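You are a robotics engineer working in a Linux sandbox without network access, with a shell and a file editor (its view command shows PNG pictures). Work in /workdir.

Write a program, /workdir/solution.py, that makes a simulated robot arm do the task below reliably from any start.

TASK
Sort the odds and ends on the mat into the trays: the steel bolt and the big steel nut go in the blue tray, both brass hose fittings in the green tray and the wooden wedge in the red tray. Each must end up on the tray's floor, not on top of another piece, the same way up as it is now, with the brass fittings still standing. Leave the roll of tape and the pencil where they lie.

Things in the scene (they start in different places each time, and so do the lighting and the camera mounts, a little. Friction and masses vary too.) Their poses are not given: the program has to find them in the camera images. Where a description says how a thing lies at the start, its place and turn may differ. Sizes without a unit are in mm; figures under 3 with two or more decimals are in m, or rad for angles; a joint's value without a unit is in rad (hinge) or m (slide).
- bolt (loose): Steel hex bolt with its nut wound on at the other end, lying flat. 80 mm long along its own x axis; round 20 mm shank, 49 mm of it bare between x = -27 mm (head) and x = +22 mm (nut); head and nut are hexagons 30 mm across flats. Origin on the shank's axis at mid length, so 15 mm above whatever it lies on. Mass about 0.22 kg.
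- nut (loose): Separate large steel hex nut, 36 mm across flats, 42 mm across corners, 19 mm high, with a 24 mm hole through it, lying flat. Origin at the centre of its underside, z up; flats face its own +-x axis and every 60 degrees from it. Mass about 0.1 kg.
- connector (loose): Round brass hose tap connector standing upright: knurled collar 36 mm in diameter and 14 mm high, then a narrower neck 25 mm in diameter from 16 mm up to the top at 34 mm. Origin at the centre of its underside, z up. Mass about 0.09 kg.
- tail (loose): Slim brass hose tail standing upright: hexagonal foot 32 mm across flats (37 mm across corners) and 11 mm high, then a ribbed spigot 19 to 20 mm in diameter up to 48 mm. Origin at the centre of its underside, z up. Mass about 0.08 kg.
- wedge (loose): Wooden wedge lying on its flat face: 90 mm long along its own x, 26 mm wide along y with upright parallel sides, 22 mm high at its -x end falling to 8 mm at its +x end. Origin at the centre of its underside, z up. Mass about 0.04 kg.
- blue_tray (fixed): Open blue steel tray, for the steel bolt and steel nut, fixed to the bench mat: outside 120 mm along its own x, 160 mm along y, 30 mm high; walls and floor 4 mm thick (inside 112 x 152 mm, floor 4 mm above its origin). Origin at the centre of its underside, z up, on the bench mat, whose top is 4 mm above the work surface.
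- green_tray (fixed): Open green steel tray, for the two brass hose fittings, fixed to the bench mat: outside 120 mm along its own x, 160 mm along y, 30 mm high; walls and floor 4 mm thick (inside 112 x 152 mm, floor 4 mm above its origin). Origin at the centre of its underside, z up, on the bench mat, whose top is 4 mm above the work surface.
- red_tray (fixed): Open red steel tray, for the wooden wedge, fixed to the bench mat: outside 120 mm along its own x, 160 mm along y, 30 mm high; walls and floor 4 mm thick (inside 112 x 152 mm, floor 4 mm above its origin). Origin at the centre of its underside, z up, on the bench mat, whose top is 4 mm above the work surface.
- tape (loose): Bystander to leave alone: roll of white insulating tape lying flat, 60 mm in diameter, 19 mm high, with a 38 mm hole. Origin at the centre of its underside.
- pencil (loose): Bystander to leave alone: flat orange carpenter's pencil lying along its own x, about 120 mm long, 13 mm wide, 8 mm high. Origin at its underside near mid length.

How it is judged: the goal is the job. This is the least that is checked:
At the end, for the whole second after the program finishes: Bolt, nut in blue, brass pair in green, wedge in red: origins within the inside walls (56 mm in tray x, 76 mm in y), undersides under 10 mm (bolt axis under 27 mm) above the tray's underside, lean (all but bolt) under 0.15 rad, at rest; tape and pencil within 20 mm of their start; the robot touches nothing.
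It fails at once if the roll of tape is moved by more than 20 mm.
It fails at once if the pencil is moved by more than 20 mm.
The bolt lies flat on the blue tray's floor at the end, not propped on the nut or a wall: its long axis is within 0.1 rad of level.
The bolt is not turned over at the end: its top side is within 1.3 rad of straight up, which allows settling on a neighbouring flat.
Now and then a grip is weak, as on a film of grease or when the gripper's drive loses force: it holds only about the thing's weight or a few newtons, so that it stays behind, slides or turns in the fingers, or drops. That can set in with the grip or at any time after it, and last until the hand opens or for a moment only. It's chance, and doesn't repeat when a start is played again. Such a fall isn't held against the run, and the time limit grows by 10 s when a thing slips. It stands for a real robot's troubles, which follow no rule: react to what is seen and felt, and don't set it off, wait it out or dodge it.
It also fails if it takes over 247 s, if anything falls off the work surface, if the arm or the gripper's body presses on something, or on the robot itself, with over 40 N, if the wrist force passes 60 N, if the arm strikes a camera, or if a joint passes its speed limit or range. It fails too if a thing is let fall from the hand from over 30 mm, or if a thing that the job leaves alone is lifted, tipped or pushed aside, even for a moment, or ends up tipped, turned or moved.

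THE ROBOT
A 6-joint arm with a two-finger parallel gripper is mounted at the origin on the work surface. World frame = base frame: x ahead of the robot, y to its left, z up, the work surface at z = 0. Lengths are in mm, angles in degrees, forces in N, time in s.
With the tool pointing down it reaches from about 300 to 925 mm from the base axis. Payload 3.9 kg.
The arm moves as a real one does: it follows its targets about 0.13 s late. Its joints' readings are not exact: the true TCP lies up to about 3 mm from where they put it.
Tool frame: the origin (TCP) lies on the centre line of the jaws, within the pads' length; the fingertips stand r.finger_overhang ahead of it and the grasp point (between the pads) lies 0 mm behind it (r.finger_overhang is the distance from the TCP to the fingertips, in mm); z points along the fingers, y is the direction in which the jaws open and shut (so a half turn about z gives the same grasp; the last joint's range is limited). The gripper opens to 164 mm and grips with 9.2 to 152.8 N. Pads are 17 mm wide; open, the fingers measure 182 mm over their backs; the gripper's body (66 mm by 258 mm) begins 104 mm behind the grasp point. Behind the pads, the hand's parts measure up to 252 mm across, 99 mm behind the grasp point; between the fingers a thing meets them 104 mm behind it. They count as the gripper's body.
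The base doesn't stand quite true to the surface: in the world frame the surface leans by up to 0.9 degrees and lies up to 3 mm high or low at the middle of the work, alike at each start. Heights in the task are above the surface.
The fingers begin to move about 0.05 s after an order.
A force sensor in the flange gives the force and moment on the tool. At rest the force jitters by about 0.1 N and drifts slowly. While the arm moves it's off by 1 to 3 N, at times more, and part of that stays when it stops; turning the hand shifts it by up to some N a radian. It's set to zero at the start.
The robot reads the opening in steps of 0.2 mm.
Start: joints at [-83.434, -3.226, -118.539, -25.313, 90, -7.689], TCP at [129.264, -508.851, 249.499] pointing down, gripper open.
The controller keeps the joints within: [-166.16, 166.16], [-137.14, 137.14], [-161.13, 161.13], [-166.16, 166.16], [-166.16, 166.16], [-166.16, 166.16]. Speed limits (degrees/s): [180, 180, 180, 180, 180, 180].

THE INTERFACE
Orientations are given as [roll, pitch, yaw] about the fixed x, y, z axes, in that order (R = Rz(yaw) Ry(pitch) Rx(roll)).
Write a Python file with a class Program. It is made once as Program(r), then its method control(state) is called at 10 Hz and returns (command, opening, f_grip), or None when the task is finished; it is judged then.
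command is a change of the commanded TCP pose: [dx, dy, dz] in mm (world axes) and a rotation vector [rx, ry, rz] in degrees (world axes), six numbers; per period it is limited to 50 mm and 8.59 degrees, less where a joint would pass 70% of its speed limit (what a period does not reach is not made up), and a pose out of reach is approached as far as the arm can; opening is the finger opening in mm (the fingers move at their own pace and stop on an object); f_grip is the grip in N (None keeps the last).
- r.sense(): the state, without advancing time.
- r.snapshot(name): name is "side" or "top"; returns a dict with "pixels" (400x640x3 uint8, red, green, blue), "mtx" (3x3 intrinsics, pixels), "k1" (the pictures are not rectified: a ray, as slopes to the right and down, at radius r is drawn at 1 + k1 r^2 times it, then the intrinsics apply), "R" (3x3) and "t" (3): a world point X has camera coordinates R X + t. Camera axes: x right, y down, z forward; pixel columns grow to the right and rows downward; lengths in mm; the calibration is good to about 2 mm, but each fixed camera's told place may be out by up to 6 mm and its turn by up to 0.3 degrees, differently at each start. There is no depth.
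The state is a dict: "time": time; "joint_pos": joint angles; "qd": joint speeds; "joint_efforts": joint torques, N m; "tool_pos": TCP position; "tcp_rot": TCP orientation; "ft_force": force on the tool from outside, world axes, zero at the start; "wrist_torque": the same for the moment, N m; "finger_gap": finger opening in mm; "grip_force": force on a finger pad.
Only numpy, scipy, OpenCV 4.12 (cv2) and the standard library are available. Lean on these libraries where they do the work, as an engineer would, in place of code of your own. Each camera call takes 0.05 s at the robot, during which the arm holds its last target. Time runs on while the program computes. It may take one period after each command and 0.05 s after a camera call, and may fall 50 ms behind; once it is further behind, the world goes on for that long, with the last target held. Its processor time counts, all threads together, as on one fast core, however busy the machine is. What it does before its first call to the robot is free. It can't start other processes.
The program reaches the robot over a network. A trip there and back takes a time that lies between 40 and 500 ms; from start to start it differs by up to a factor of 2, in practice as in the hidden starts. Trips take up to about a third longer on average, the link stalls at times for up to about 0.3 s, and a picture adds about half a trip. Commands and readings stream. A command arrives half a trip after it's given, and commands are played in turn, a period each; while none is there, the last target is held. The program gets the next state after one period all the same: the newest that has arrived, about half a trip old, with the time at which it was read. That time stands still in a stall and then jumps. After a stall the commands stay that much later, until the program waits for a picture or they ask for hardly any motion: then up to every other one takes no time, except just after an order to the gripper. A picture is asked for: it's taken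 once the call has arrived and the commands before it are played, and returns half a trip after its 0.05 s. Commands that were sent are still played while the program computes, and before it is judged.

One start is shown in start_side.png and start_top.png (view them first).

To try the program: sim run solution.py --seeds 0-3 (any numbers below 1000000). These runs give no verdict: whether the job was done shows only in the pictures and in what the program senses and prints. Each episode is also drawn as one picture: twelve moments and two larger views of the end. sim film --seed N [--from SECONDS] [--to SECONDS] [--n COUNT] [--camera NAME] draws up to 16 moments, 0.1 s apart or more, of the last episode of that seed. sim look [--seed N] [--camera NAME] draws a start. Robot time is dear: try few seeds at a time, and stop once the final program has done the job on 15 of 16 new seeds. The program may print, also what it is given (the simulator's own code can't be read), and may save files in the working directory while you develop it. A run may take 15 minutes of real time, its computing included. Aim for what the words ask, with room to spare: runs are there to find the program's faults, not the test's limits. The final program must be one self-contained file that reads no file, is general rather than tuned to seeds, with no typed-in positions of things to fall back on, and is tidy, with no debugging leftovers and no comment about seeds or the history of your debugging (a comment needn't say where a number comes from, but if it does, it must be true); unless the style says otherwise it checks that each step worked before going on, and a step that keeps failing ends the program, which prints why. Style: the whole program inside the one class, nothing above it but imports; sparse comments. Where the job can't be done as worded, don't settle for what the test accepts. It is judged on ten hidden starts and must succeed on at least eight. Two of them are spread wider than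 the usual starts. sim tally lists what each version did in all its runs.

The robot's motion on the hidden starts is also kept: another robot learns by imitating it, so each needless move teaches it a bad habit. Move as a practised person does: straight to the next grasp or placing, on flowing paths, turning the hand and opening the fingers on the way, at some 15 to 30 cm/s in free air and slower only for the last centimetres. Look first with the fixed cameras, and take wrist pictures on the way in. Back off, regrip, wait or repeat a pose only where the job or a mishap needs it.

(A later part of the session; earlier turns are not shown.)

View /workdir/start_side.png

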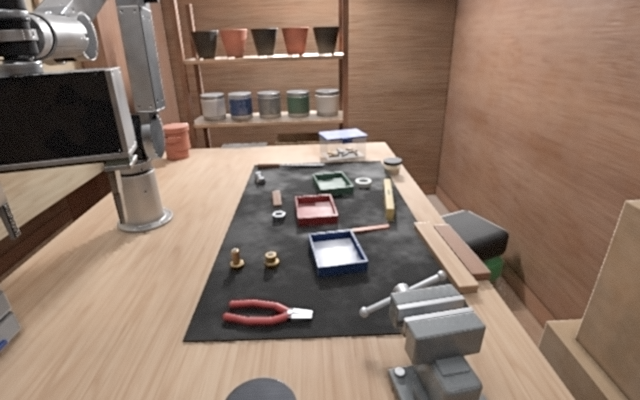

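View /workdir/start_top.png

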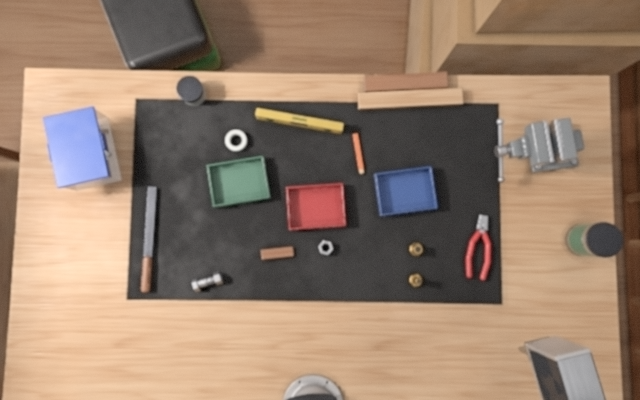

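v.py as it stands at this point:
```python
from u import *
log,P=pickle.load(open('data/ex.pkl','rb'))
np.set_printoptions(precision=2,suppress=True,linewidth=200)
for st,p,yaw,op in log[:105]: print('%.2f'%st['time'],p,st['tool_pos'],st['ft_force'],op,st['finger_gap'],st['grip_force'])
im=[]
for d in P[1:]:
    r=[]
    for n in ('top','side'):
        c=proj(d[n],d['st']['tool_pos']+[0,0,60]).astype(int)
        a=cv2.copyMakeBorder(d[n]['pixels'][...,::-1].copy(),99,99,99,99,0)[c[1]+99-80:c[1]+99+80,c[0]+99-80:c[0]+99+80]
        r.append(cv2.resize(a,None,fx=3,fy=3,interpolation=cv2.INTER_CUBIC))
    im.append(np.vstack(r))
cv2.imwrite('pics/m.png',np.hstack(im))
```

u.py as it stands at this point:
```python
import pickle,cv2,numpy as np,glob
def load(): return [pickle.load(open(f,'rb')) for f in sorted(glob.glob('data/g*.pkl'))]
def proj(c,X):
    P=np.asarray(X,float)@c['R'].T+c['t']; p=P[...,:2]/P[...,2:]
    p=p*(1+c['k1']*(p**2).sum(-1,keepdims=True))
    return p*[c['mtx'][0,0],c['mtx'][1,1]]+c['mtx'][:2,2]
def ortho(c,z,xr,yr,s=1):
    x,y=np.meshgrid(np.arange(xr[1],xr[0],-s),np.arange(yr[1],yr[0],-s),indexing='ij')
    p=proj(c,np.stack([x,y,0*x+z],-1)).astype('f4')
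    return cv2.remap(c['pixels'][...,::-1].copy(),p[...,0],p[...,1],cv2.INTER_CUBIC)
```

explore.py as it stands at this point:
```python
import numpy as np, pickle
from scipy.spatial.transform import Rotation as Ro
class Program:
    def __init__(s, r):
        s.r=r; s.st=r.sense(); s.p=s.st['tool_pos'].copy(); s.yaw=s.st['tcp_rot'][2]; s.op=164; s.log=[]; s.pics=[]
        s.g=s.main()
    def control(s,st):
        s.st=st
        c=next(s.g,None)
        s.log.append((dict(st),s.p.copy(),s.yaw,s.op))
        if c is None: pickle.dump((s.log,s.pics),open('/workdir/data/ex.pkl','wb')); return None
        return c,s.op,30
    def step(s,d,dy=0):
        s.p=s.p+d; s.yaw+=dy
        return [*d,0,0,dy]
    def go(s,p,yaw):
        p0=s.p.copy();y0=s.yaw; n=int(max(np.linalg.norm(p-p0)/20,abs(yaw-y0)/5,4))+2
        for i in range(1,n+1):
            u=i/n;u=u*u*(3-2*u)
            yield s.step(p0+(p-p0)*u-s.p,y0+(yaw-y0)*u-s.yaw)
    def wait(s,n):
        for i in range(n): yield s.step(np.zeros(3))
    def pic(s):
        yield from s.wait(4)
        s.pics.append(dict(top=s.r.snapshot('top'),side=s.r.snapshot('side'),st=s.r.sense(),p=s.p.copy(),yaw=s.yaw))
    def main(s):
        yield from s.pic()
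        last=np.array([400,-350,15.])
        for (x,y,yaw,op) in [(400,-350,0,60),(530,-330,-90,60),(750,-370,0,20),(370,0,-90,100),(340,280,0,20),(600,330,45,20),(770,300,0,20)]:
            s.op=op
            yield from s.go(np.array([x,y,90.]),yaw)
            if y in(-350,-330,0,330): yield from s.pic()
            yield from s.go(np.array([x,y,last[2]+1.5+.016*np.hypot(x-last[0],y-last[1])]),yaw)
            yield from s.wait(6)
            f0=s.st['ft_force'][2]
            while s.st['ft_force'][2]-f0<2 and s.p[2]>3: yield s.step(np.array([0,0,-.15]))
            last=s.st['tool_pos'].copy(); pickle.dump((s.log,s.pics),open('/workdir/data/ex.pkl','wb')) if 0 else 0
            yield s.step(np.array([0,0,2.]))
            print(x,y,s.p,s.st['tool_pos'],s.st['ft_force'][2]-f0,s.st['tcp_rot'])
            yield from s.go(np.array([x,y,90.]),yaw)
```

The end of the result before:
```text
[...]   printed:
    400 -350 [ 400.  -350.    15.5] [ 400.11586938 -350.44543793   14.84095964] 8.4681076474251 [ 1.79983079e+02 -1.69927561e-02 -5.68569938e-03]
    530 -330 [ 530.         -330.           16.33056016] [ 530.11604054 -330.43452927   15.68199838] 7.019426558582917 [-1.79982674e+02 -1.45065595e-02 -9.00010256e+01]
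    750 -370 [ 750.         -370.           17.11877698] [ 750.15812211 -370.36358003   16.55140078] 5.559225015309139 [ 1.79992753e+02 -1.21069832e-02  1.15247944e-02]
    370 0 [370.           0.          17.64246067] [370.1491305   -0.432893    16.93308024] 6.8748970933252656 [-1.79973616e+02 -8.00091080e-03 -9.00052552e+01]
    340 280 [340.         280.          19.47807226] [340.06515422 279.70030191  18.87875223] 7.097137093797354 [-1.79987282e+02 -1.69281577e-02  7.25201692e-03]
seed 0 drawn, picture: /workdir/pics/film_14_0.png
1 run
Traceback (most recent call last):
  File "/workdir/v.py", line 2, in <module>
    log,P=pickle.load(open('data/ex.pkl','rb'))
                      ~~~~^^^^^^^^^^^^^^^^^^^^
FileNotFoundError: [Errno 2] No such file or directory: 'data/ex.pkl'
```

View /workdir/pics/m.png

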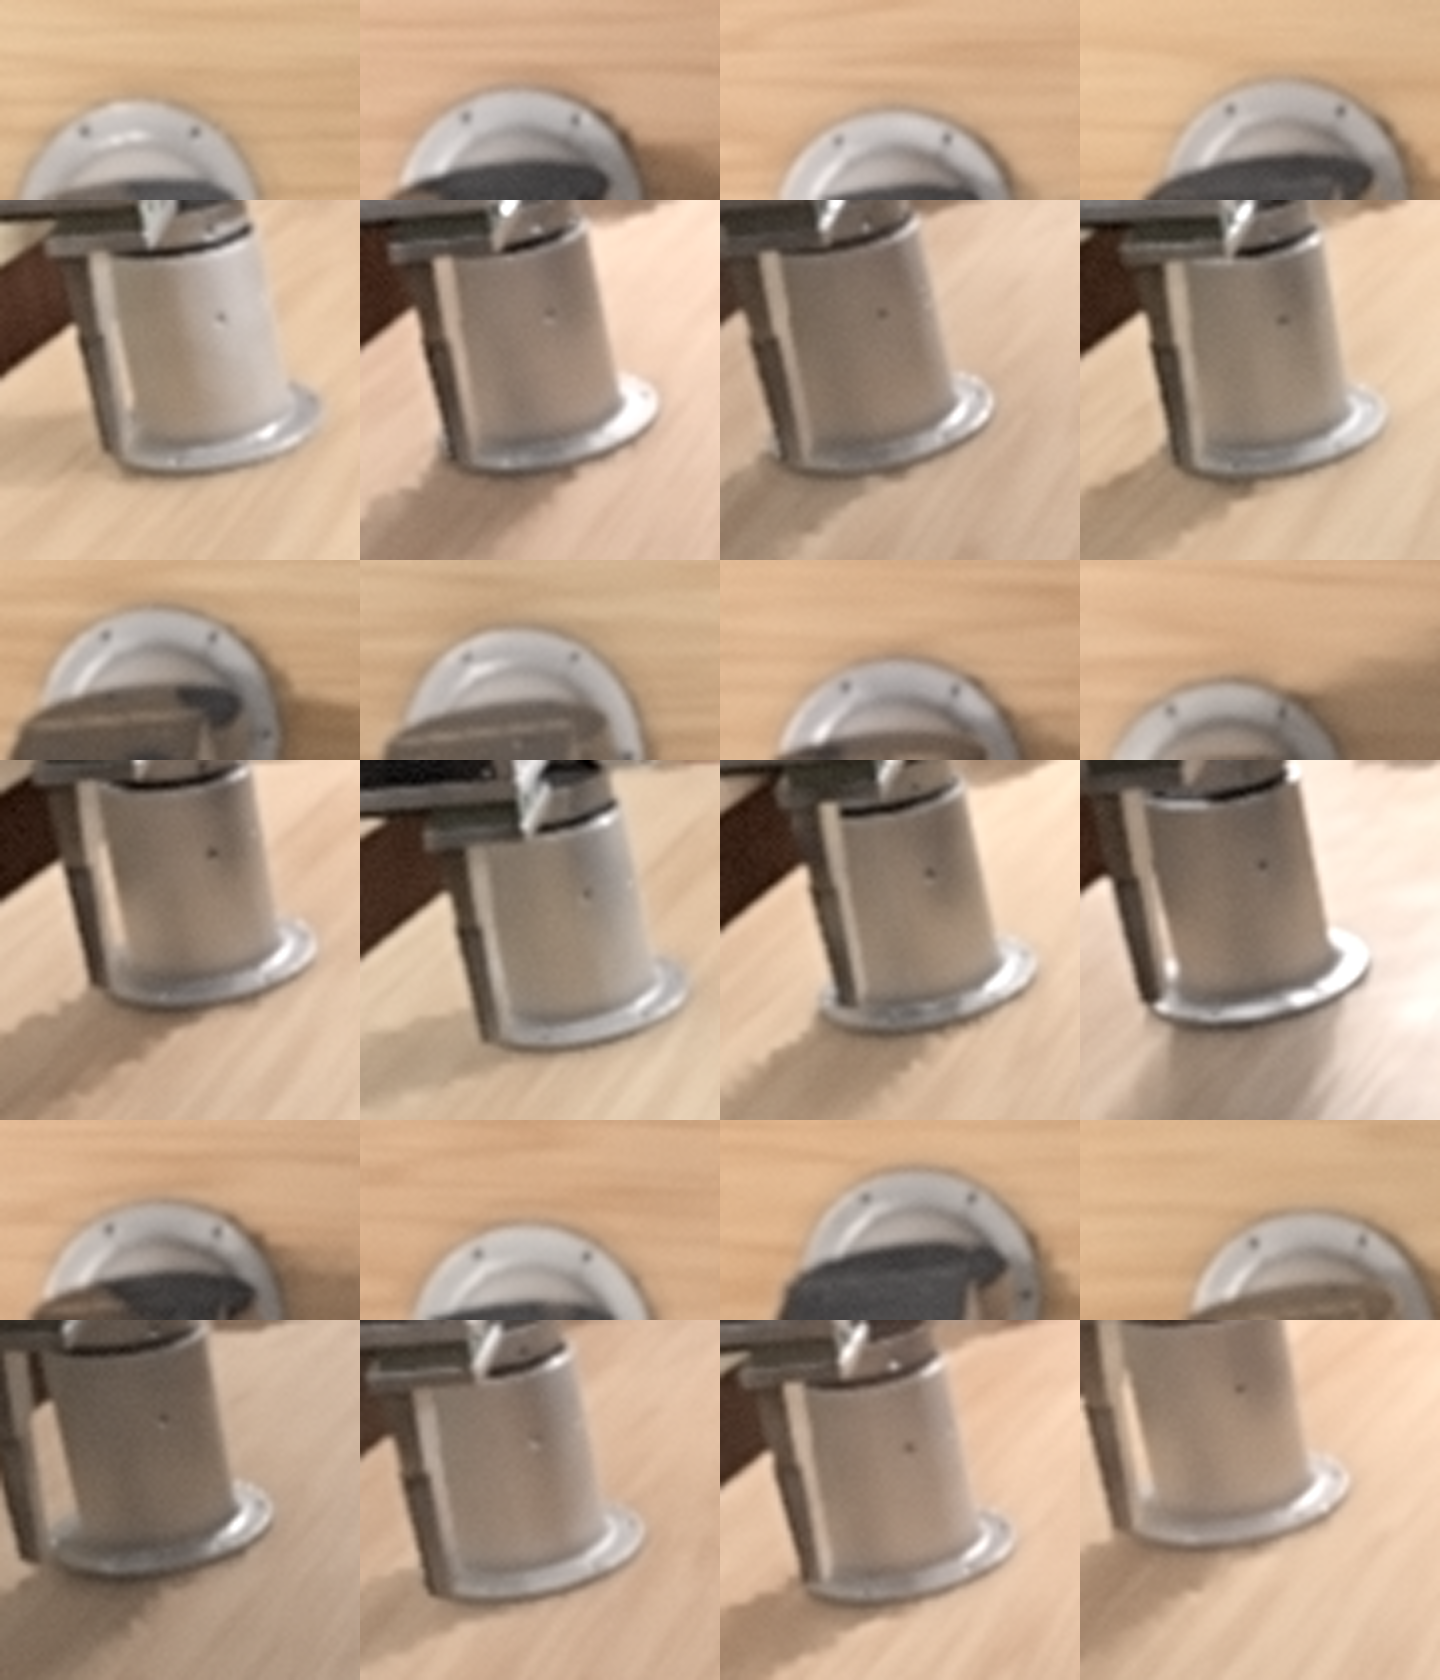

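```bash
cd /workdir; sim film --seed 0 --from 45 --to 51.3 --n 8
```

View /workdir/pics/film_14_0.png

```text
picture: /workdir/pics/part_0_0.png
```

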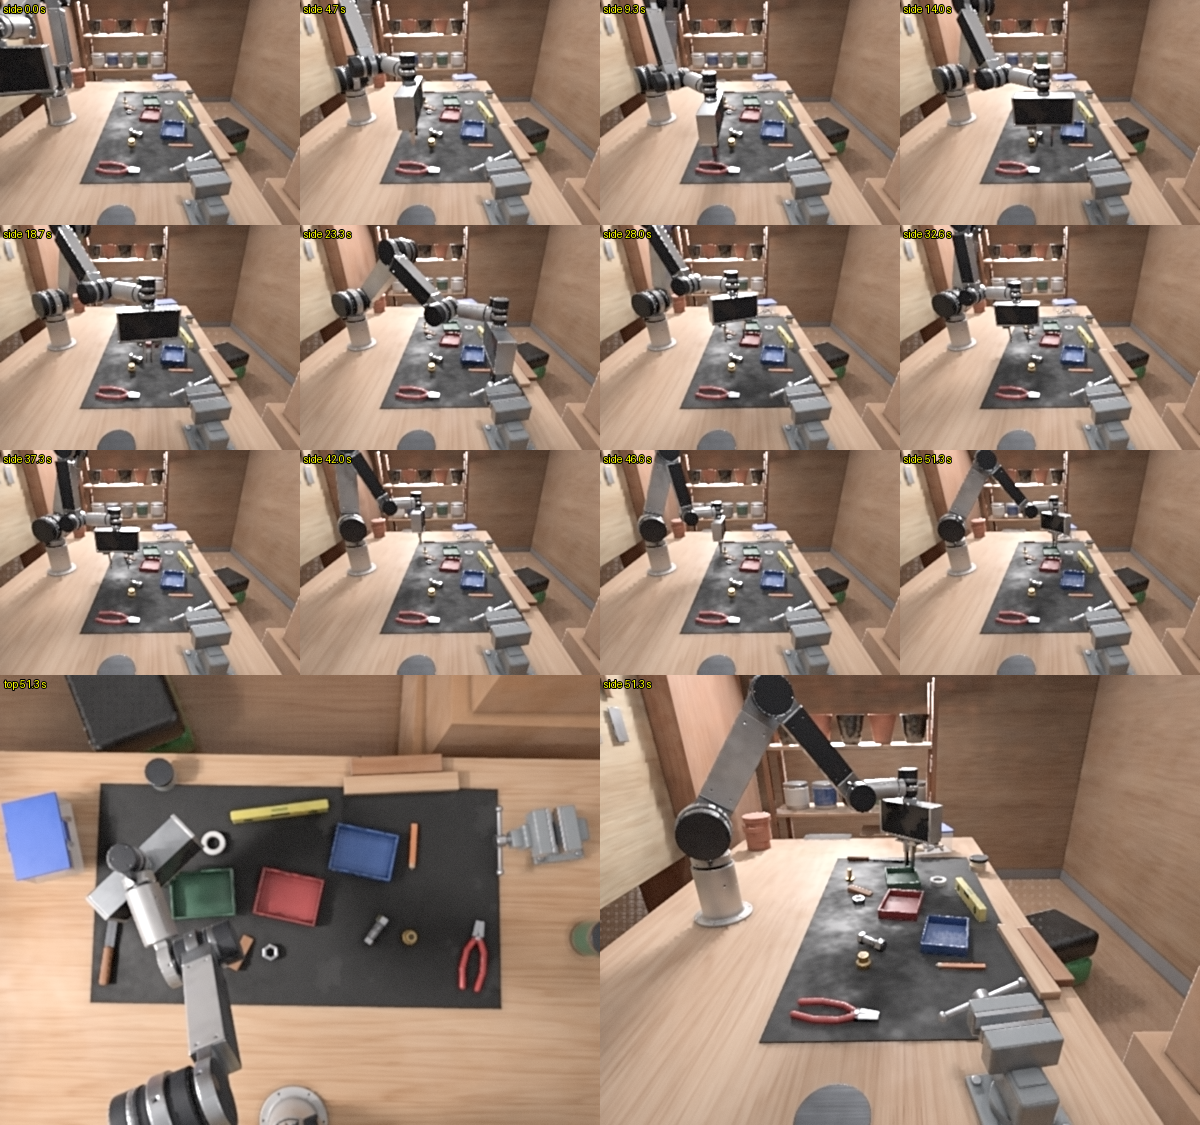

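```bash
cd /workdir; python3 - <<'E'
s=open('explore.py').read()
s=s.replace("last[2]+1.5+.016*np.hypot(x-last[0],y-last[1])","18.5+.005*(x-400)+.0067*(y+350)").replace(" if 0 else 0","")
s=s.replace("(340,280,0,20)","(330,280,0,20)")
open('explore.py','w').write(s)
E
sim run explore.py --seeds 1 && python3 v.py
```

View /workdir/pics/m.png

```text
seed 1: ran (57.9 s)
  peaks (forces smoothed over 0.04 s; joint_speed as a share of its limit): {'wrist_N': 21.17, 'joint_speed': 0.41}
  printed:
    400 -350 [ 400.  -350.    15.7] [ 400.07743618 -350.46475462   14.85575254] 7.305000457002481 [ 1.79987026e+02 -1.34662606e-02  1.34392101e-03]
    530 -330 [ 530.    -330.      16.484] [ 530.12811047 -330.4354244    15.70778449] 6.988144751502127 [-1.79980641e+02 -1.21810929e-02 -8.99927459e+01]
    750 -370 [ 750.    -370.      17.166] [ 750.10751042 -370.37346418   16.47266232] 5.837387934230654 [ 1.79993385e+02 -8.59194203e-03  1.17906464e-02]
    370 0 [370.      0.     17.745] [370.08802269  -0.38046557  16.89785202] 7.804707064375711 [-1.79974933e+02 -5.52103700e-03 -8.99925451e+01]
    330 280 [330.    280.     19.571] [330.11292724 279.69191619  18.8346992 ] 7.581550082335626 [-1.79983710e+02 -2.32786476e-02  7.60562818e-03]
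    600 330 [600.    330.     21.406] [600.09145588 329.6647346   20.6102175 ] 5.434777716686529 [ 1.79995969e+02 -1.62477614e-02  4.50141385e+01]
    770 300 [770.    300.     22.055] [770.10814284 299.60144771  21.35982992] 5.387727855442715 [-1.79996328e+02 -1.48866688e-02  2.37316113e-03]
seed 1 drawn, picture: /workdir/pics/film_15_1.png
1 run
0.00 [ 129.23 -508.45  249.02] [ 129.23 -508.45  249.02] [0. 0. 0.] 164 164.052 0.0
0.00 [ 129.23 -508.45  249.02] [ 129.23 -508.45  249.02] [0. 0. 0.] 164 164.052 0.0
0.04 [ 129.23 -508.45  249.02] [ 129.22 -508.42  249.01] [-0.26  0.05  0.17] 164 164.052 0.0
0.14 [ 129.23 -508.45  249.02] [ 129.21 -508.45  249.05] [ 0.02 -0.07 -0.04] 164 164.052 0.0
0.23 [ 131.4  -507.18  247.74] [ 129.21 -508.44  249.04] [ 0.02 -0.22  0.05] 60 164.052 0.0
1.41 [ 137.59 -503.55  244.1 ] [ 129.19 -508.43  249.04] [-0.06  0.1  -0.02] 60 164.052 0.0
1.51 [ 147.35 -497.84  238.38] [ 129.23 -508.45  249.06] [-0.08  0.07  0.27] 60 164.052 0.0
1.61 [ 160.18 -490.34  230.84] [ 129.21 -508.41  249.01] [-0.13 -0.09 -0.11] 60 164.052 0.0
1.71 [ 175.61 -481.3   221.78] [ 129.24 -508.41  249.03] [-0.55 -0.12 -0.16] 60 162.31599999999997 0.0
1.81 [ 193.18 -471.02  211.46] [ 130.85 -507.86  248.48] [-1.33  0.07  0.74] 60 150.164 0.0
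1.91 [ 212.4  -459.77  200.17] [ 135.5  -505.19  245.77] [-0.45 -0.33  1.3 ] 60 135.625 0.0
2.01 [ 232.81 -447.83  188.18] [ 143.48 -500.64  241.2 ] [-0.45 -0.29  0.03] 60 120.86899999999999 0.0
2.11 [ 253.93 -435.47  175.78] [ 154.87 -494.08  234.97] [-0.49  0.54  0.65] 60 105.89599999999999 0.0
2.21 [ 275.29 -422.98  163.24] [ 168.67 -486.09  227.13] [0.87 1.49 0.17] 60 90.92299999999999 0.0
2.29 [ 296.41 -410.62  150.83] [ 181.56 -478.67  219.65] [1.22 1.4  1.15] 60 78.554 0.0
2.41 [ 316.82 -398.67  138.85] [ 202.41 -466.61  207.45] [0.67 1.16 0.82] 60 63.14699999999999 0.0
2.51 [ 336.05 -387.42  127.56] [ 222.03 -455.19  195.9 ] [0.77 2.92 0.66] 60 60.326 0.0
2.61 [ 353.61 -377.14  117.24] [ 242.66 -443.19  183.81] [1.28 2.85 1.18] 60 60.108999999999995 0.0
2.71 [ 369.05 -368.11  108.18] [ 263.8  -430.88  171.42] [2.02 2.18 0.69] 60 60.108999999999995 0.0
2.81 [ 381.88 -360.6   100.64] [ 284.92 -418.51  159.03] [2.01 3.36 1.18] 60 60.108999999999995 0.0
2.91 [ 391.63 -354.9    94.92] [ 305.24 -406.47  146.98] [ 2.18  3.98 -0.34] 60 60.108999999999995 0.0
3.01 [ 397.83 -351.27   91.28] [ 324.15 -395.37  135.95] [1.33 5.13 0.3 ] 60 60.108999999999995 0.0
3.10 [ 400. -350.   90.] [ 340.87 -385.55  126.12] [ 2.13  5.24 -0.09] 60 60.108999999999995 0.0
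3.21 [ 400. -350.   90.] [ 358.93 -374.85  115.49] [ 3.64  5.64 -1.61] 60 59.891999999999996 0.0
3.31 [ 400. -350.   90.] [ 373.04 -365.95  106.67] [ 2.3   7.06 -0.48] 60 59.891999999999996 0.0
3.41 [ 400. -350.   90.] [ 384.12 -358.38   99.2 ] [ 3.16  6.78 -0.22] 60 59.891999999999996 0.0
3.51 [ 400. -350.   90.] [ 392.6  -353.68   94.33] [ 2.12  7.49 -0.45] 60 59.891999999999996 0.0
3.61 [ 400.  -350.    84.7] [ 397.5  -351.23   91.7 ] [ 2.45  7.22 -0.8 ] 60 59.891999999999996 0.0
4.78 [ 400.   -350.     71.46] [ 400.03 -350.39   90.48] [ 1.4   7.31 -0.62] 60 59.891999999999996 0.0
4.87 [ 400.   -350.     54.25] [ 400.02 -350.35   90.43] [ 1.53  7.05 -0.43] 60 59.891999999999996 0.0
4.97 [ 400.   -350.     37.04] [ 400.05 -350.42   90.49] [ 1.23  7.01 -0.33] 60 59.891999999999996 0.0
5.08 [ 400.  -350.    23.8] [ 400.18 -350.57   90.32] [0.8  7.82 0.28] 60 59.891999999999996 0.0
5.18 [ 400.  -350.    18.5] [ 401.04 -351.57   87.7 ] [1.81 6.86 2.95] 60 59.891999999999996 0.0
5.28 [ 400.  -350.    18.5] [ 401.   -351.47   79.11] [2.32 6.73 1.24] 60 59.891999999999996 0.0
5.38 [ 400.  -350.    18.5] [ 401.02 -351.5    64.13] [1.65 6.41 0.5 ] 60 59.891999999999996 0.0
5.48 [ 400.  -350.    18.5] [ 400.9  -351.35   47.59] [ 1.83  7.25 -0.18] 60 59.891999999999996 0.0
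5.58 [ 400.  -350.    18.5] [ 400.62 -351.05   32.71] [ 1.83  6.8  -1.11] 60 59.891999999999996 0.0
5.68 [ 400.  -350.    18.5] [ 400.33 -350.78   23.3 ] [ 1.98  7.   -1.29] 60 59.891999999999996 0.0
5.77 [ 400.  -350.    18.5] [ 400.3  -350.66   20.25] [ 1.64  6.77 -0.23] 60 59.891999999999996 0.0
5.88 [ 400.   -350.     18.35] [ 400.35 -350.76   19.51] [1.77 6.66 0.31] 60 59.891999999999996 0.0
5.97 [ 400.  -350.    18.2] [ 400.33 -350.7    19.37] [1.48 6.75 0.49] 60 59.891999999999996 0.0
6.08 [ 400.   -350.     18.05] [ 400.23 -350.63   19.29] [1.91 6.52 0.66] 60 59.891999999999996 0.0
6.18 [ 400.  -350.    17.9] [ 400.14 -350.58   19.2 ] [1.65 6.6  0.48] 60 59.891999999999996 0.0
6.28 [ 400.   -350.     17.75] [ 400.09 -350.47   19.09] [1.47 6.83 0.1 ] 60 59.891999999999996 0.0
6.38 [ 400.  -350.    17.6] [ 400.1  -350.47   18.98] [1.31 6.82 0.25] 60 59.891999999999996 0.0
6.48 [ 400.   -350.     17.45] [ 400.06 -350.4    18.76] [1.75 6.82 0.31] 60 59.891999999999996 0.0
6.58 [ 400.  -350.    17.3] [ 400.03 -350.42   18.63] [1.69 6.72 0.39] 60 59.891999999999996 0.0
6.68 [ 400.   -350.     17.15] [ 400.05 -350.42   18.47] [1.68 6.8  0.2 ] 60 59.891999999999996 0.0
6.78 [ 400. -350.   17.] [ 400.06 -350.4    18.32] [1.81 6.73 0.41] 60 59.891999999999996 0.0
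6.88 [ 400.   -350.     16.85] [ 400.01 -350.41   18.14] [1.86 7.25 0.43] 60 59.891999999999996 0.0
6.97 [ 400.  -350.    16.7] [ 400.06 -350.43   18.06] [2.15 6.93 0.75] 60 59.891999999999996 0.0
7.08 [ 400.   -350.     16.55] [ 400.05 -350.39   17.86] [2.06 6.78 0.84] 60 59.891999999999996 0.0
7.18 [ 400.  -350.    16.4] [ 400.03 -350.41   17.71] [1.69 6.64 0.28] 60 59.891999999999996 0.0
7.28 [ 400.   -350.     16.25] [ 400.05 -350.4    17.58] [2.03 6.55 0.33] 60 59.891999999999996 0.0
7.38 [ 400.  -350.    16.1] [ 400.05 -350.38   17.4 ] [1.86 6.74 0.66] 60 59.891999999999996 0.0
7.47 [ 400.   -350.     15.95] [ 400.04 -350.43   17.31] [1.75 6.78 0.72] 60 59.891999999999996 0.0
7.58 [ 400.  -350.    15.8] [ 400.04 -350.4    17.13] [1.63 6.55 0.62] 60 59.891999999999996 0.0
7.68 [ 400.   -350.     15.65] [ 400.03 -350.36   16.94] [1.87 6.51 0.74] 60 59.891999999999996 0.0
7.78 [ 400.  -350.    15.5] [ 400.01 -350.38   16.79] [1.86 6.45 0.54] 60 59.891999999999996 0.0
7.88 [ 400.   -350.     15.35] [ 400.04 -350.41   16.66] [1.91 6.59 0.71] 60 59.891999999999996 0.0
7.98 [ 400.  -350.    15.2] [ 400.02 -350.4    16.51] [2.01 6.39 0.75] 60 59.891999999999996 0.0
8.08 [ 400.   -350.     15.05] [ 400.02 -350.4    16.37] [2.12 6.55 0.96] 60 59.891999999999996 0.0
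8.18 [ 400.  -350.    14.9] [ 400.05 -350.38   16.21] [2.44 6.72 0.81] 60 59.891999999999996 0.0
8.27 [ 400.   -350.     14.75] [ 400.04 -350.4    16.05] [1.92 6.7  0.44] 60 59.891999999999996 0.0
8.38 [ 400.  -350.    14.6] [ 400.01 -350.39   15.91] [1.98 6.68 0.93] 60 59.891999999999996 0.0
8.48 [ 400.   -350.     14.45] [ 400.06 -350.42   15.77] [2.02 6.67 0.61] 60 59.891999999999996 0.0
8.57 [ 400.  -350.    14.3] [ 400.03 -350.44   15.64] [1.66 6.61 0.74] 60 59.891999999999996 0.0
8.68 [ 400.   -350.     14.15] [ 400.02 -350.4    15.46] [1.76 6.71 0.82] 60 59.891999999999996 0.0
8.78 [ 400. -350.   14.] [ 400.06 -350.42   15.33] [1.67 6.89 0.65] 60 59.891999999999996 0.0
8.88 [ 400.   -350.     13.85] [ 400.04 -350.42   15.19] [1.7  6.73 0.92] 60 59.891999999999996 0.0
8.98 [ 400.  -350.    13.7] [ 400.05 -350.38   15.  ] [1.6  7.02 0.68] 60 59.891999999999996 0.013417218870017678
9.07 [ 400.  -350.    15.7] [ 400.08 -350.42   14.94] [0.66 7.46 3.23] 60 60.108999999999995 1.2765853285964113
9.18 [ 400.  -350.    21.2] [ 400.08 -350.46   14.86] [-0.76  8.98  7.62] 60 60.108999999999995 3.413915337296203
9.28 [ 400.   -350.     34.96] [ 400.1  -350.47   14.79] [-2.21 10.67 10.87] 60 60.108999999999995 5.108347709756345
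9.38 [ 400.   -350.     52.85] [ 400.14 -350.52   14.78] [-4.03 11.62 14.24] 60 60.108999999999995 6.769194980151951
9.48 [ 400.   -350.     70.74] [ 400.15 -350.54   14.76] [-4.46 12.56 16.27] 60 60.108999999999995 7.6965788612142205
9.58 [ 400.  -350.    84.5] [ 399.91 -350.25   15.12] [ 1.45  7.16 -0.  ] 60 60.108999999999995 0.0
9.68 [ 400. -350.   90.] [ 399.2  -349.39   17.67] [ 2.23  7.15 -2.13] 60 60.108999999999995 0.0
9.78 [ 400.94 -349.86   90.  ] [ 399.16 -349.39   27.8 ] [ 1.81  6.2  -1.37] 60 59.891999999999996 0.0
9.88 [ 403.64 -349.44   90.  ] [ 399.4  -349.67   42.91] [ 2.    6.68 -0.72] 60 59.891999999999996 0.0
9.98 [ 407.9  -348.79   90.  ] [ 399.65 -349.92   60.16] [ 2.05  7.25 -0.19] 60 59.891999999999996 0.0
10.07 [ 413.52 -347.92   90.  ] [ 399.81 -350.17   74.57] [2.47 6.66 1.3 ] 60 59.891999999999996 0.0
10.18 [ 420.31 -346.88   90.  ] [ 399.91 -350.22   85.49] [2.15 7.31 1.73] 60 59.891999999999996 0.0
10.28 [ 428.08 -345.68   90.  ] [ 400.44 -350.02   88.99] [1.87 6.39 0.2 ] 60 59.891999999999996 0.0
10.38 [ 436.63 -344.37   90.  ] [ 402.22 -349.72   89.94] [1.37 6.66 0.06] 60 59.891999999999996 0.0
10.48 [ 445.76 -342.96   90.  ] [ 405.71 -349.35   90.56] [1.9  6.38 0.6 ] 60 59.891999999999996 0.0
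10.57 [ 455.28 -341.5    90.  ] [ 409.62 -348.75   90.63] [ 1.39  6.15 -0.65] 60 59.891999999999996 0.0
10.68 [ 465. -340.   90.] [ 416.6  -347.71   90.68] [1.11 4.98 0.17] 60 59.891999999999996 0.0
10.78 [ 474.72 -338.5    90.  ] [ 423.75 -346.62   90.67] [ 2.21  6.39 -0.26] 60 59.891999999999996 0.0
10.88 [ 484.24 -337.04   90.  ] [ 431.76 -345.37   90.63] [ 1.96  4.26 -0.3 ] 60 60.108999999999995 0.0
10.98 [ 493.37 -335.63   90.  ] [ 440.54 -344.03   90.63] [1.89 3.81 0.48] 60 60.108999999999995 0.0
11.08 [ 501.92 -334.32   90.  ] [ 449.82 -342.59   90.65] [0.62 3.33 1.03] 60 60.108999999999995 0.0
11.18 [ 509.69 -333.12   90.  ] [ 459.37 -341.16   90.64] [1.42 3.14 0.2 ] 60 60.108999999999995 0.0
11.28 [ 516.48 -332.08   90.  ] [ 469.06 -339.65   90.67] [1.69 2.38 0.2 ] 60 60.108999999999995 0.0
11.38 [ 522.1  -331.22   90.  ] [ 478.62 -338.21   90.66] [1.47 1.85 0.65] 60 60.108999999999995 0.0
11.48 [ 526.36 -330.56   90.  ] [ 487.98 -336.77   90.69] [ 0.84  1.3  -0.29] 60 60.108999999999995 0.0
11.58 [ 529.06 -330.14   90.  ] [ 496.8  -335.37   90.67] [0.52 1.08 0.17] 60 60.108999999999995 0.0
11.68 [ 530. -330.   90.] [ 504.33 -334.19   90.65] [ 0.07 -0.08 -0.55] 60 60.108999999999995 0.0
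11.78 [ 530. -330.   90.] [ 512.26 -332.95   90.62] [ 0.2  -0.03 -0.18] 60 60.108999999999995 0.0
11.88 [ 530. -330.   90.] [ 518.51 -331.96   90.62] [-0.54  0.48  0.39] 60 59.891999999999996 0.0
11.98 [ 530. -330.   90.] [ 523.52 -331.22   90.65] [-0.4  -0.99 -0.12] 60 59.891999999999996 0.0
12.08 [ 530. -330.   90.] [ 527.05 -330.62   90.64] [-0.53 -0.49 -0.41] 60 59.891999999999996 0.0
12.17 [ 530.   -330.     84.76] [ 528.76 -330.38   90.6 ] [-0.96 -0.21 -0.43] 60 59.891999999999996 0.0
13.35 [ 530.   -330.     71.67] [ 530.05 -330.39   90.49] [-1.5  -0.22  0.69] 60 59.891999999999996 0.0
13.44 [ 530.   -330.     54.64] [ 530.07 -330.47   90.52] [-1.75 -0.53  0.51] 60 59.891999999999996 0.0
```

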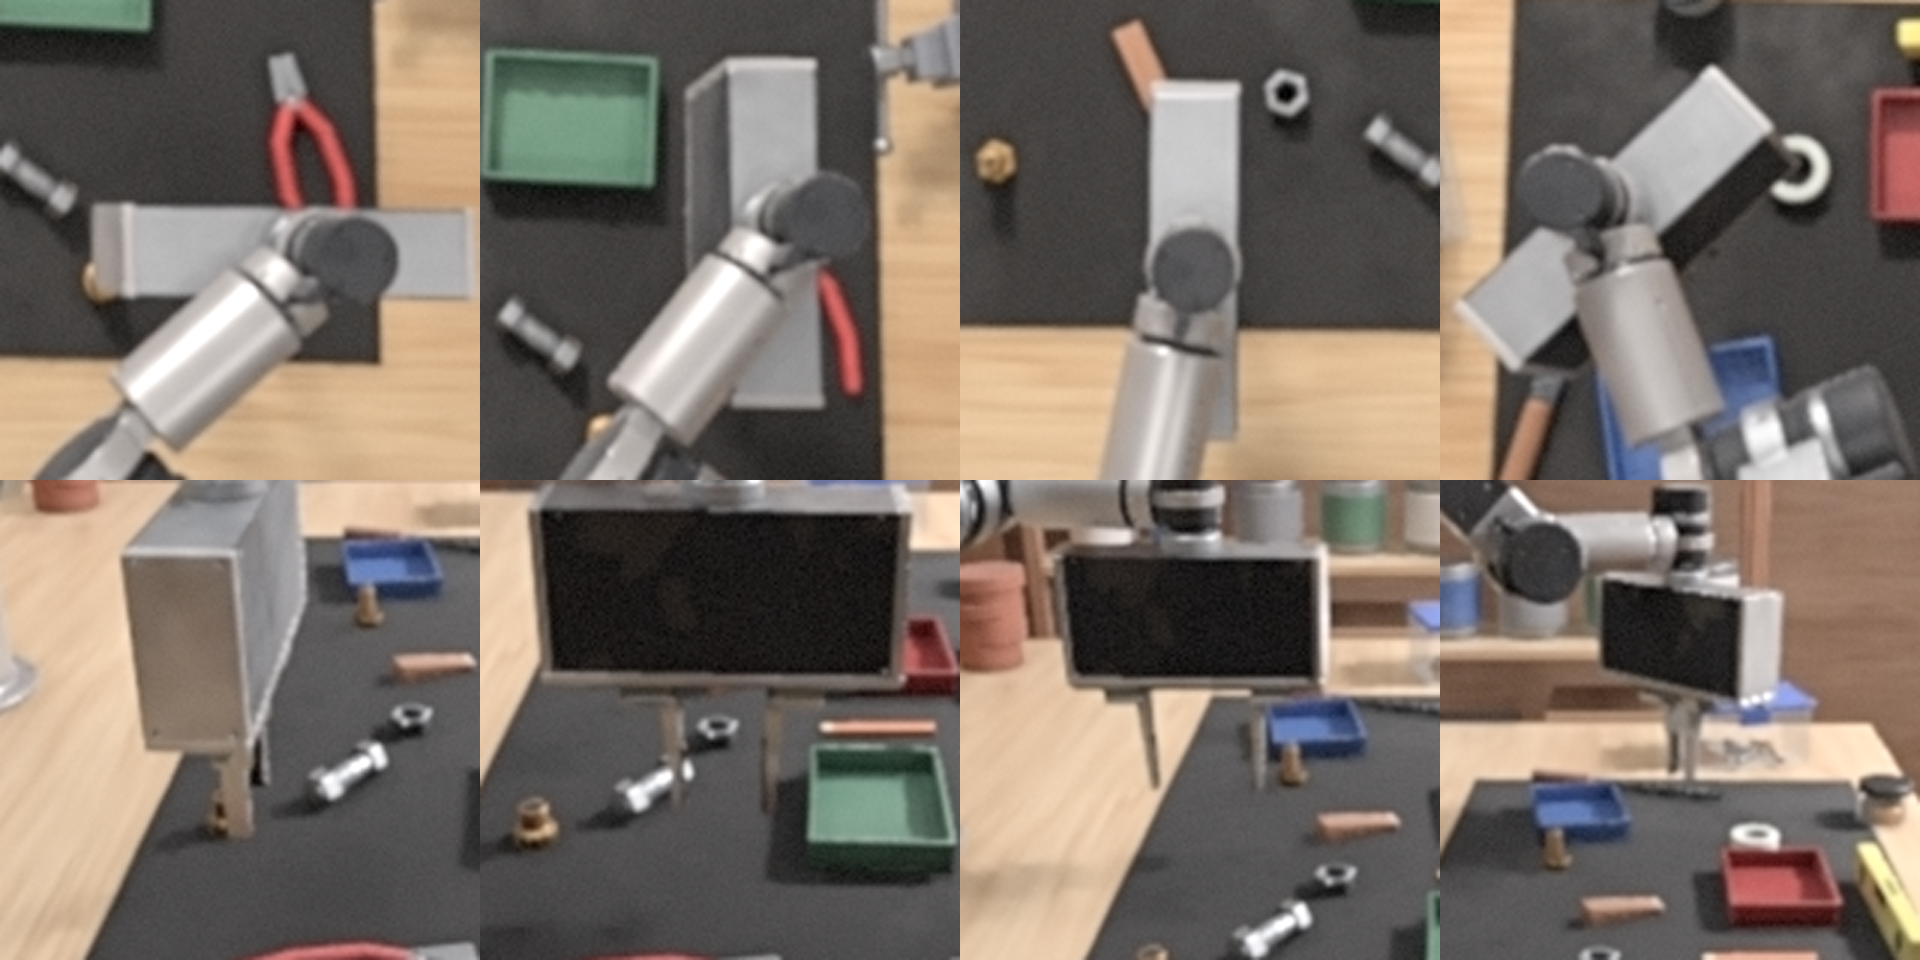

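```bash
cd /workdir; cat > c1.py <<'E'
from u import *
from scipy.ndimage import map_coordinates, gaussian_filter
from scipy.optimize import least_squares
from scipy.spatial.transform import Rotation as Ro
np.set_printoptions(precision=2,suppress=True,linewidth=200)
T=np.array([[400,-350,14.95],[530,-330,15.78],[750,-370,16.55],[370,0,17.0],[330,280,18.92],[600,330,20.68],[770,300,21.42]])
A=np.c_[np.ones(7),T[:,:2]]; k=np.linalg.lstsq(A,T[:,2]-11,rcond=None)[0]; print(k.tolist(),A@k+11-T[:,2])
def floor(p): return k[0]+p[...,0]*k[1]+p[...,1]*k[2]
def lift(p,h=0): return np.concatenate([p,(floor(p)+h)[...,None]],-1)
def edges(c,f,X,Xo,span):
    p=proj(c,X); t=proj(c,Xo)-p; 
    return p
D=load()
# profile of flange edge
for i in (0,1,7):
  for n in ('top','side'):
    c=D[i][n]; im=c['pixels'].astype('f4'); f=(im[...,0]-im[...,2])/(im.sum(-1)+30)
    o=ortho(c,5,(-130,130),(-130,130),.5)
    ff=dict(c,pixels=np.dstack([np.clip(f*1200,0,255).astype('u1')]*3))
    o2=ortho(ff,5,(-130,130),(-130,130),.5)
    cv2.circle(o,(260,260),176,(0,0,255)); 
    globals().setdefault('L',[]).append(np.vstack([o,o2]))
cv2.imwrite('pics/m.png',cv2.resize(np.hstack(L),None,fx=.6,fy=.6))
E
python3 c1.py
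```

View /workdir/pics/m.png

```text
[4.160159997301061, 0.0053739301701924355, 0.006952557995207263] [-0.07 -0.07  0.07  0.15 -0.04 -0.   -0.04]
```

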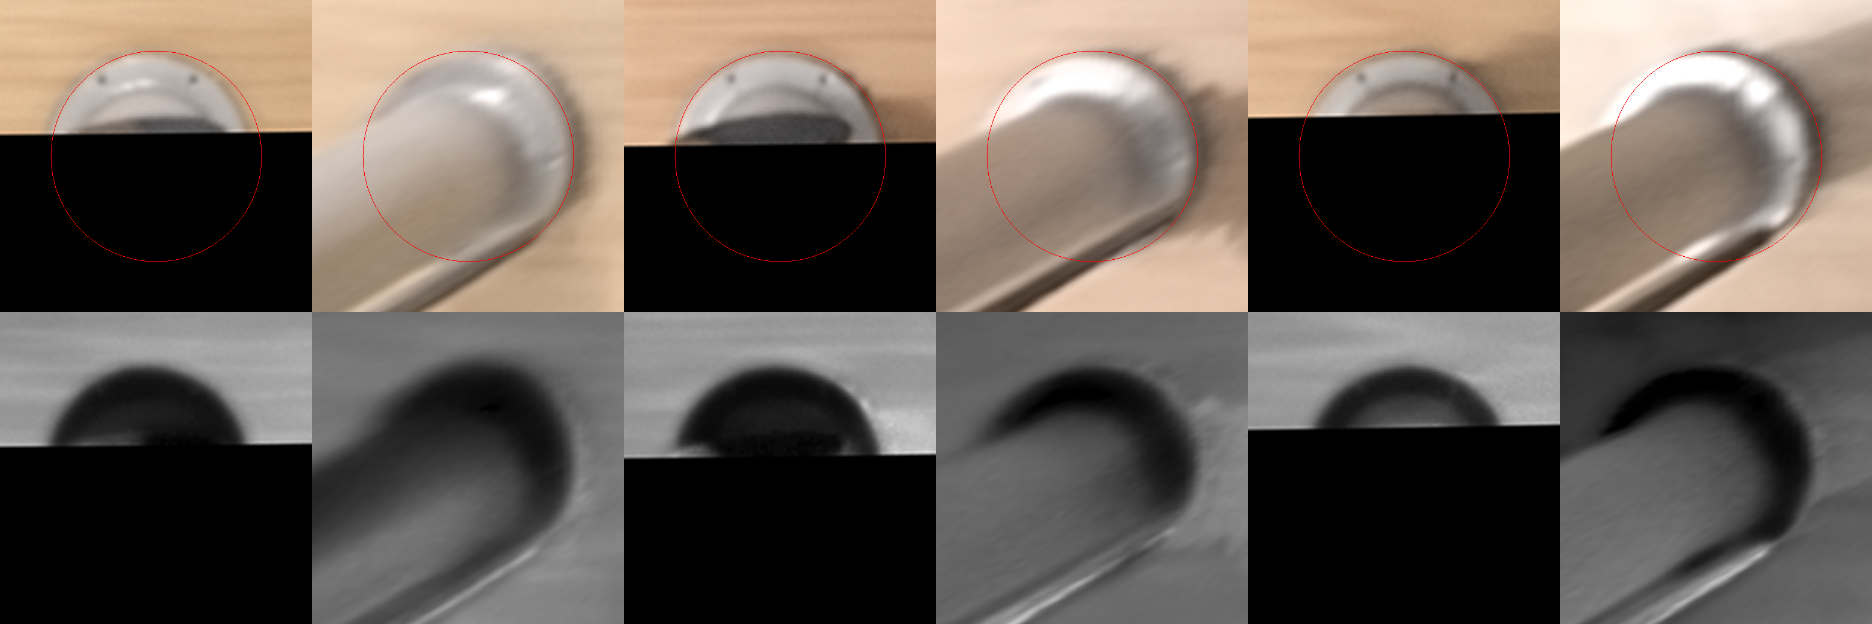

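```bash
cd /workdir; cat > c1.py <<'E'
from u import *
import sys,time
from scipy.ndimage import map_coordinates, gaussian_filter1d
from scipy.optimize import least_squares
from scipy.spatial.transform import Rotation as Ro
np.set_printoptions(precision=2,suppress=True,linewidth=200)
k=np.array([4.16,.00537,.00695])
def floor(p): return k[0]+p[...,0]*k[1]+p[...,1]*k[2]
def lift(p,h=0): return np.concatenate([p,(floor(p)+h)[...,None]],-1)
def rays(c,px):
    u=cv2.undistortPoints(np.asarray(px,float).reshape(-1,1,2),c['mtx'],np.array([c['k1'],0,0,0])).reshape(-1,2)
    return np.c_[u,np.ones(len(u))]
def hit(c,r,h):
    o=-c['R'].T@c['t']; d=r@c['R']; n=np.array([-k[1],-k[2],1])
    return (o+d*((k[0]+h-o@n)/(d@n))[:,None])[:,:2]
def moved(c,v):
    o=-c['R'].T@c['t']+v[:3]; R=c['R']@Ro.from_rotvec(v[3:],degrees=True).as_matrix()
    return dict(c,R=R,t=-R@o)
def edge(c,f,P,N,h,span,least):
    s=np.linspace(-span,span,101)
    px=proj(c,lift(P[:,None]+s[:,None]*N[:,None],h))
    v=map_coordinates(f,[px[...,1],px[...,0]],order=1,cval=np.nan)
    v=np.where(np.isnan(v),np.nanmin(v),v) if 0 else v
    g=gaussian_filter1d(v,3,axis=1,order=1)
    g=np.nan_to_num(g); i=g.argmax(1); r=np.arange(len(P))
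    ok=(i>8)&(i<92)&(g[r,i]>least*np.percentile(g[r,i],75))&(g[r,np.minimum(i+2,100)]>0)&(g[r,i-2]>0)
    t=proj(c,lift(P+[1,-1]*N[:,::-1],h))-px[:,50]; t/=np.linalg.norm(t,axis=1)[:,None]
    d=px[:,51]-px[:,50]
    sc=np.abs(t[:,0]*d[:,1]-t[:,1]*d[:,0])/(s[1]-s[0])
    return rays(c,px[r,i][ok]),sc[ok],ok
def calib(d,use):
    top=d['top']; o=ortho(top,7,(200,950),(-650,650),2.5)
    m=(o.max(2)<125).astype('u1'); m=cv2.morphologyEx(m,cv2.MORPH_OPEN,np.ones((5,5)))
    n,l,st,_=cv2.connectedComponentsWithStats(m); j=1+st[1:,4].argmax(); m=l==j
    rr=np.flatnonzero(m.sum(1)>.3*m.sum(1).max()); cc=np.flatnonzero(m.sum(0)>.3*m.sum(0).max())
    box=np.array([950-2.5*rr[-1],950-2.5*rr[0],650-2.5*cc[-1],650-2.5*cc[0]])
    u=np.linspace(.04,.96,40); X=box[0]+u*(box[1]-box[0]); Y=box[2]+u*(box[3]-box[2]); e=np.ones(40)
    P=np.vstack([np.c_[box[0]*e,Y],np.c_[box[1]*e,Y],np.c_[X,box[2]*e],np.c_[X,box[3]*e]]); side=np.repeat(range(4),40)
    N=np.array([[-1,0],[1,0],[0,-1],[0,1.]])[side]
    obs={}
    for n in ('top','side'):
        c=d[n]; im=c['pixels'].astype('f4')
        lum=cv2.GaussianBlur(im[...,0],(0,0),.6); ch=cv2.GaussianBlur((im[...,0]-im[...,2])/(im.sum(-1)+30),(0,0),.6)
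        r,sc,ok=edge(c,lum,P,N,0,25 if n=='top' else 40,.35)
        a=np.radians(np.linspace(-70,70,40) if n=='top' else np.linspace(-110,10,40)); B=np.c_[np.cos(a),np.sin(a)]
        r2,sc2,ok2=edge(c,ch,B*85,B,-2,25,.5)
        obs[n]=(r,sc,side[ok],r2,sc2)
    def res(v,show=0):
        out=[v[:12]/np.tile([3,3,3,.12,.12,.12],2),(v[17:19]-BI)/.15]
        for i,n in enumerate(('top','side')):
            c=moved(d[n],v[6*i:6*i+6]); r,sc,s,r2,sc2=obs[n]
            p=hit(c,r,np.where((s==2)&(i==1),-4,0)); a=v[16]; p=p@np.array([[np.cos(a),-np.sin(a)],[np.sin(a),np.cos(a)]])
            e1=((p[np.arange(len(s)),s//2]-v[12:16][s])*sc*(s%2*2-1)-v[17+i])/.6
            e2=(np.linalg.norm(hit(c,r2,-2),axis=1)-RAD[i])*sc2/(.5,1.5)[i]
            if show: print(n,len(e1),len(e2),'%.2f %.2f'%(np.median(abs(e1)),np.median(abs(e2))),end=' ')
            out+=[e1*use[2*i],e2*use[2*i+1]]
        rb=lambda e: e/np.sqrt(1+(e/1.5)**2)**.9
        return np.concatenate(out[:2]+[rb(e) for e in out[2:]])
    v=least_squares(res,np.r_[np.zeros(12),box,0,0,0],x_scale='jac').x
    rad=[]
    for i,n in enumerate(('top','side')):
        p=hit(d[n],obs[n][3],-2); f=least_squares(lambda w:np.linalg.norm(p-w[:2],axis=1)-w[2],[0,0,85],loss='soft_l1').x; rad+=list(f)
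    return v,rad
if __name__=='__main__':
  D=load(); BI=0;RAD=(85,85)
  for use in [(1,0,0,0),(1,1,0,0),(1,0,1,0),(1,1,1,0),(1,1,1,1)]:
    t=time.time();o=[calib(d,use) for d in D]; V=np.array([a for a,b in o]); V[:,16]*=500
    print(use,V[:,12:].mean(0),V[:,12:].std(0),(time.time()-t)/12); print('  ',V[:,:12].mean(0),V[:,:12].std(0))
  print(np.array([b for a,b in o]));print(V)
E
python3 c1.py
```

```text
(1, 0, 0, 0) [ 287.47  862.93 -526.28  527.94   -0.33   -0.     -0.  ] [2.97 3.73 3.93 2.96 1.13 0.   0.  ] 0.07040498654047649
   [ 0.    0.   -0.13 -0.    0.07  0.    0.   -0.   -0.    0.    0.    0.  ] [0.   0.   0.01 0.03 0.03 0.   0.   0.   0.   0.   0.   0.  ]
(1, 1, 0, 0) [ 286.57  861.67 -528.15  525.48   -0.21   -0.     -0.  ] [0.73 1.71 1.35 1.15 1.06 0.   0.  ] 0.07531259457270305
   [-0.59 -1.06 -0.91  0.03  0.05 -0.01  0.    0.   -0.    0.    0.    0.  ] [1.56 1.55 0.74 0.08 0.06 0.02 0.   0.   0.   0.   0.   0.  ]
(1, 0, 1, 0) [ 287.12  862.73 -528.76  525.73    0.01   -0.01   -0.02] [1.86 2.2  1.98 2.48 0.78 0.03 0.06] 0.0875202218691508
   [-0.17 -0.98  0.18  0.04  0.06 -0.03  0.17  0.98  0.64 -0.08  0.03  0.04] [1.09 1.55 1.15 0.09 0.05 0.07 1.08 1.54 2.05 0.08 0.06 0.08]
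(1, 1, 1, 0) [ 286.6   862.03 -528.5   525.64    0.02   -0.02   -0.01] [0.71 1.14 0.82 1.   0.78 0.04 0.07] 0.09744785229365031
   [-0.54 -0.91 -0.33  0.03  0.06 -0.03 -0.23  1.27  0.65 -0.08  0.02  0.04] [1.59 1.37 1.66 0.08 0.06 0.08 1.35 2.27 2.13 0.07 0.06 0.08]
(1, 1, 1, 1) [ 287.31  862.63 -529.74  525.22    0.05    0.07   -0.15] [0.73 1.19 0.87 0.99 0.77 0.04 0.06] 0.09421336650848389
   [ 0.03 -0.41  1.29  0.08  0.05 -0.02 -1.65  2.39  0.44  0.02  0.23  0.01] [1.61 1.29 1.73 0.08 0.06 0.08 1.27 2.36 2.15 0.09 0.07 0.08]
[[  0.41   7.08  83.5    2.45   3.81  85.07]
 [ -4.34   3.01  88.11  -2.94   3.43  83.89]
 [ -4.66   5.06  87.58  -3.5    6.04  85.78]
 [ -0.56   3.13  87.03   0.87  13.11  89.74]
 [ -6.04  -3.64  88.36   7.02   2.45  84.66]
 [  1.17   3.21  85.28  -6.09  12.42  86.29]
 [ -2.93  -2.45  87.74  -7.65  10.91  85.56]
 [ -2.92  -3.21  86.78  -0.54   8.85  82.3 ]
 [ -6.76  -2.23  88.4   -1.63   1.52  84.05]
 [  4.34   6.38  86.01  -6.68  10.98  86.57]
 [-10.54   2.36  87.25 -11.9   18.66  91.41]
 [ -8.14   5.24  88.14  -6.63  18.2   83.85]]
[[   0.84   -2.47    4.03    0.22    0.06    0.06   -2.34    5.02    2.67   -0.03    0.24   -0.07  286.04  861.16 -527.93  526.7    -0.03    0.03   -0.11]
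 [  -0.17   -0.81    0.04    0.09    0.04   -0.06   -1.5     3.46    4.23    0.1     0.29    0.07  287.68  863.04 -530.63  525.53   -0.93    0.15   -0.18]
 [   0.71   -1.2     3.32    0.16    0.07   -0.06   -2.75    6.45    2.3     0.07    0.27    0.07  286.8   861.03 -529.44  523.44   -0.74    0.04   -0.07]
 [  -1.67   -1.15    0.4     0.08    0.     -0.05   -4.17   -0.41   -0.06    0.02    0.06   -0.09  287.97  864.06 -530.1   526.25    0.1     0.09   -0.18]
 [   0.14    1.4    -2.48   -0.06    0.05    0.01   -2.84   -2.69    1.24   -0.18    0.17   -0.12  287.82  862.57 -530.78  524.06    0.27    0.11   -0.26]
 [  -1.14   -0.34    3.54    0.09    0.02   -0.12   -2.05    3.03   -1.77    0.07    0.14    0.1   286.21  861.34 -529.75  524.94   -0.42    0.01   -0.09]
 [  -0.04    1.45    1.15    0.      0.      0.07    0.73    2.88   -1.69   -0.04    0.29    0.01  286.93  862.41 -529.38  524.85    1.17    0.04   -0.17]
 [  -0.01    1.03    0.48   -0.04    0.04    0.12   -0.85    0.42   -1.39   -0.03    0.25   -0.12  287.87  863.69 -528.93  526.22    0.59    0.09   -0.22]
 [  -0.08    0.99    1.05    0.02    0.13    0.07   -0.12    3.42    1.21   -0.08    0.24    0.    288.48  865.06 -530.91  526.53   -1.47    0.04   -0.15]
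 [  -3.3    -2.13    0.68    0.14   -0.07   -0.13   -0.62    1.84    2.77    0.08    0.33    0.12  286.73  861.72 -530.14  524.35    0.4     0.12   -0.15]
 [   3.49   -0.54    2.46    0.07    0.19   -0.05   -1.54    3.73   -1.85    0.12    0.19    0.07  287.79  863.2  -530.17  524.76    0.82    0.01   -0.06]
 [   1.61   -1.18    0.81    0.15    0.12   -0.08   -1.79    1.5    -2.36    0.1     0.23    0.05  287.45  862.22 -528.68  524.99    0.82    0.11   -0.21]]
```

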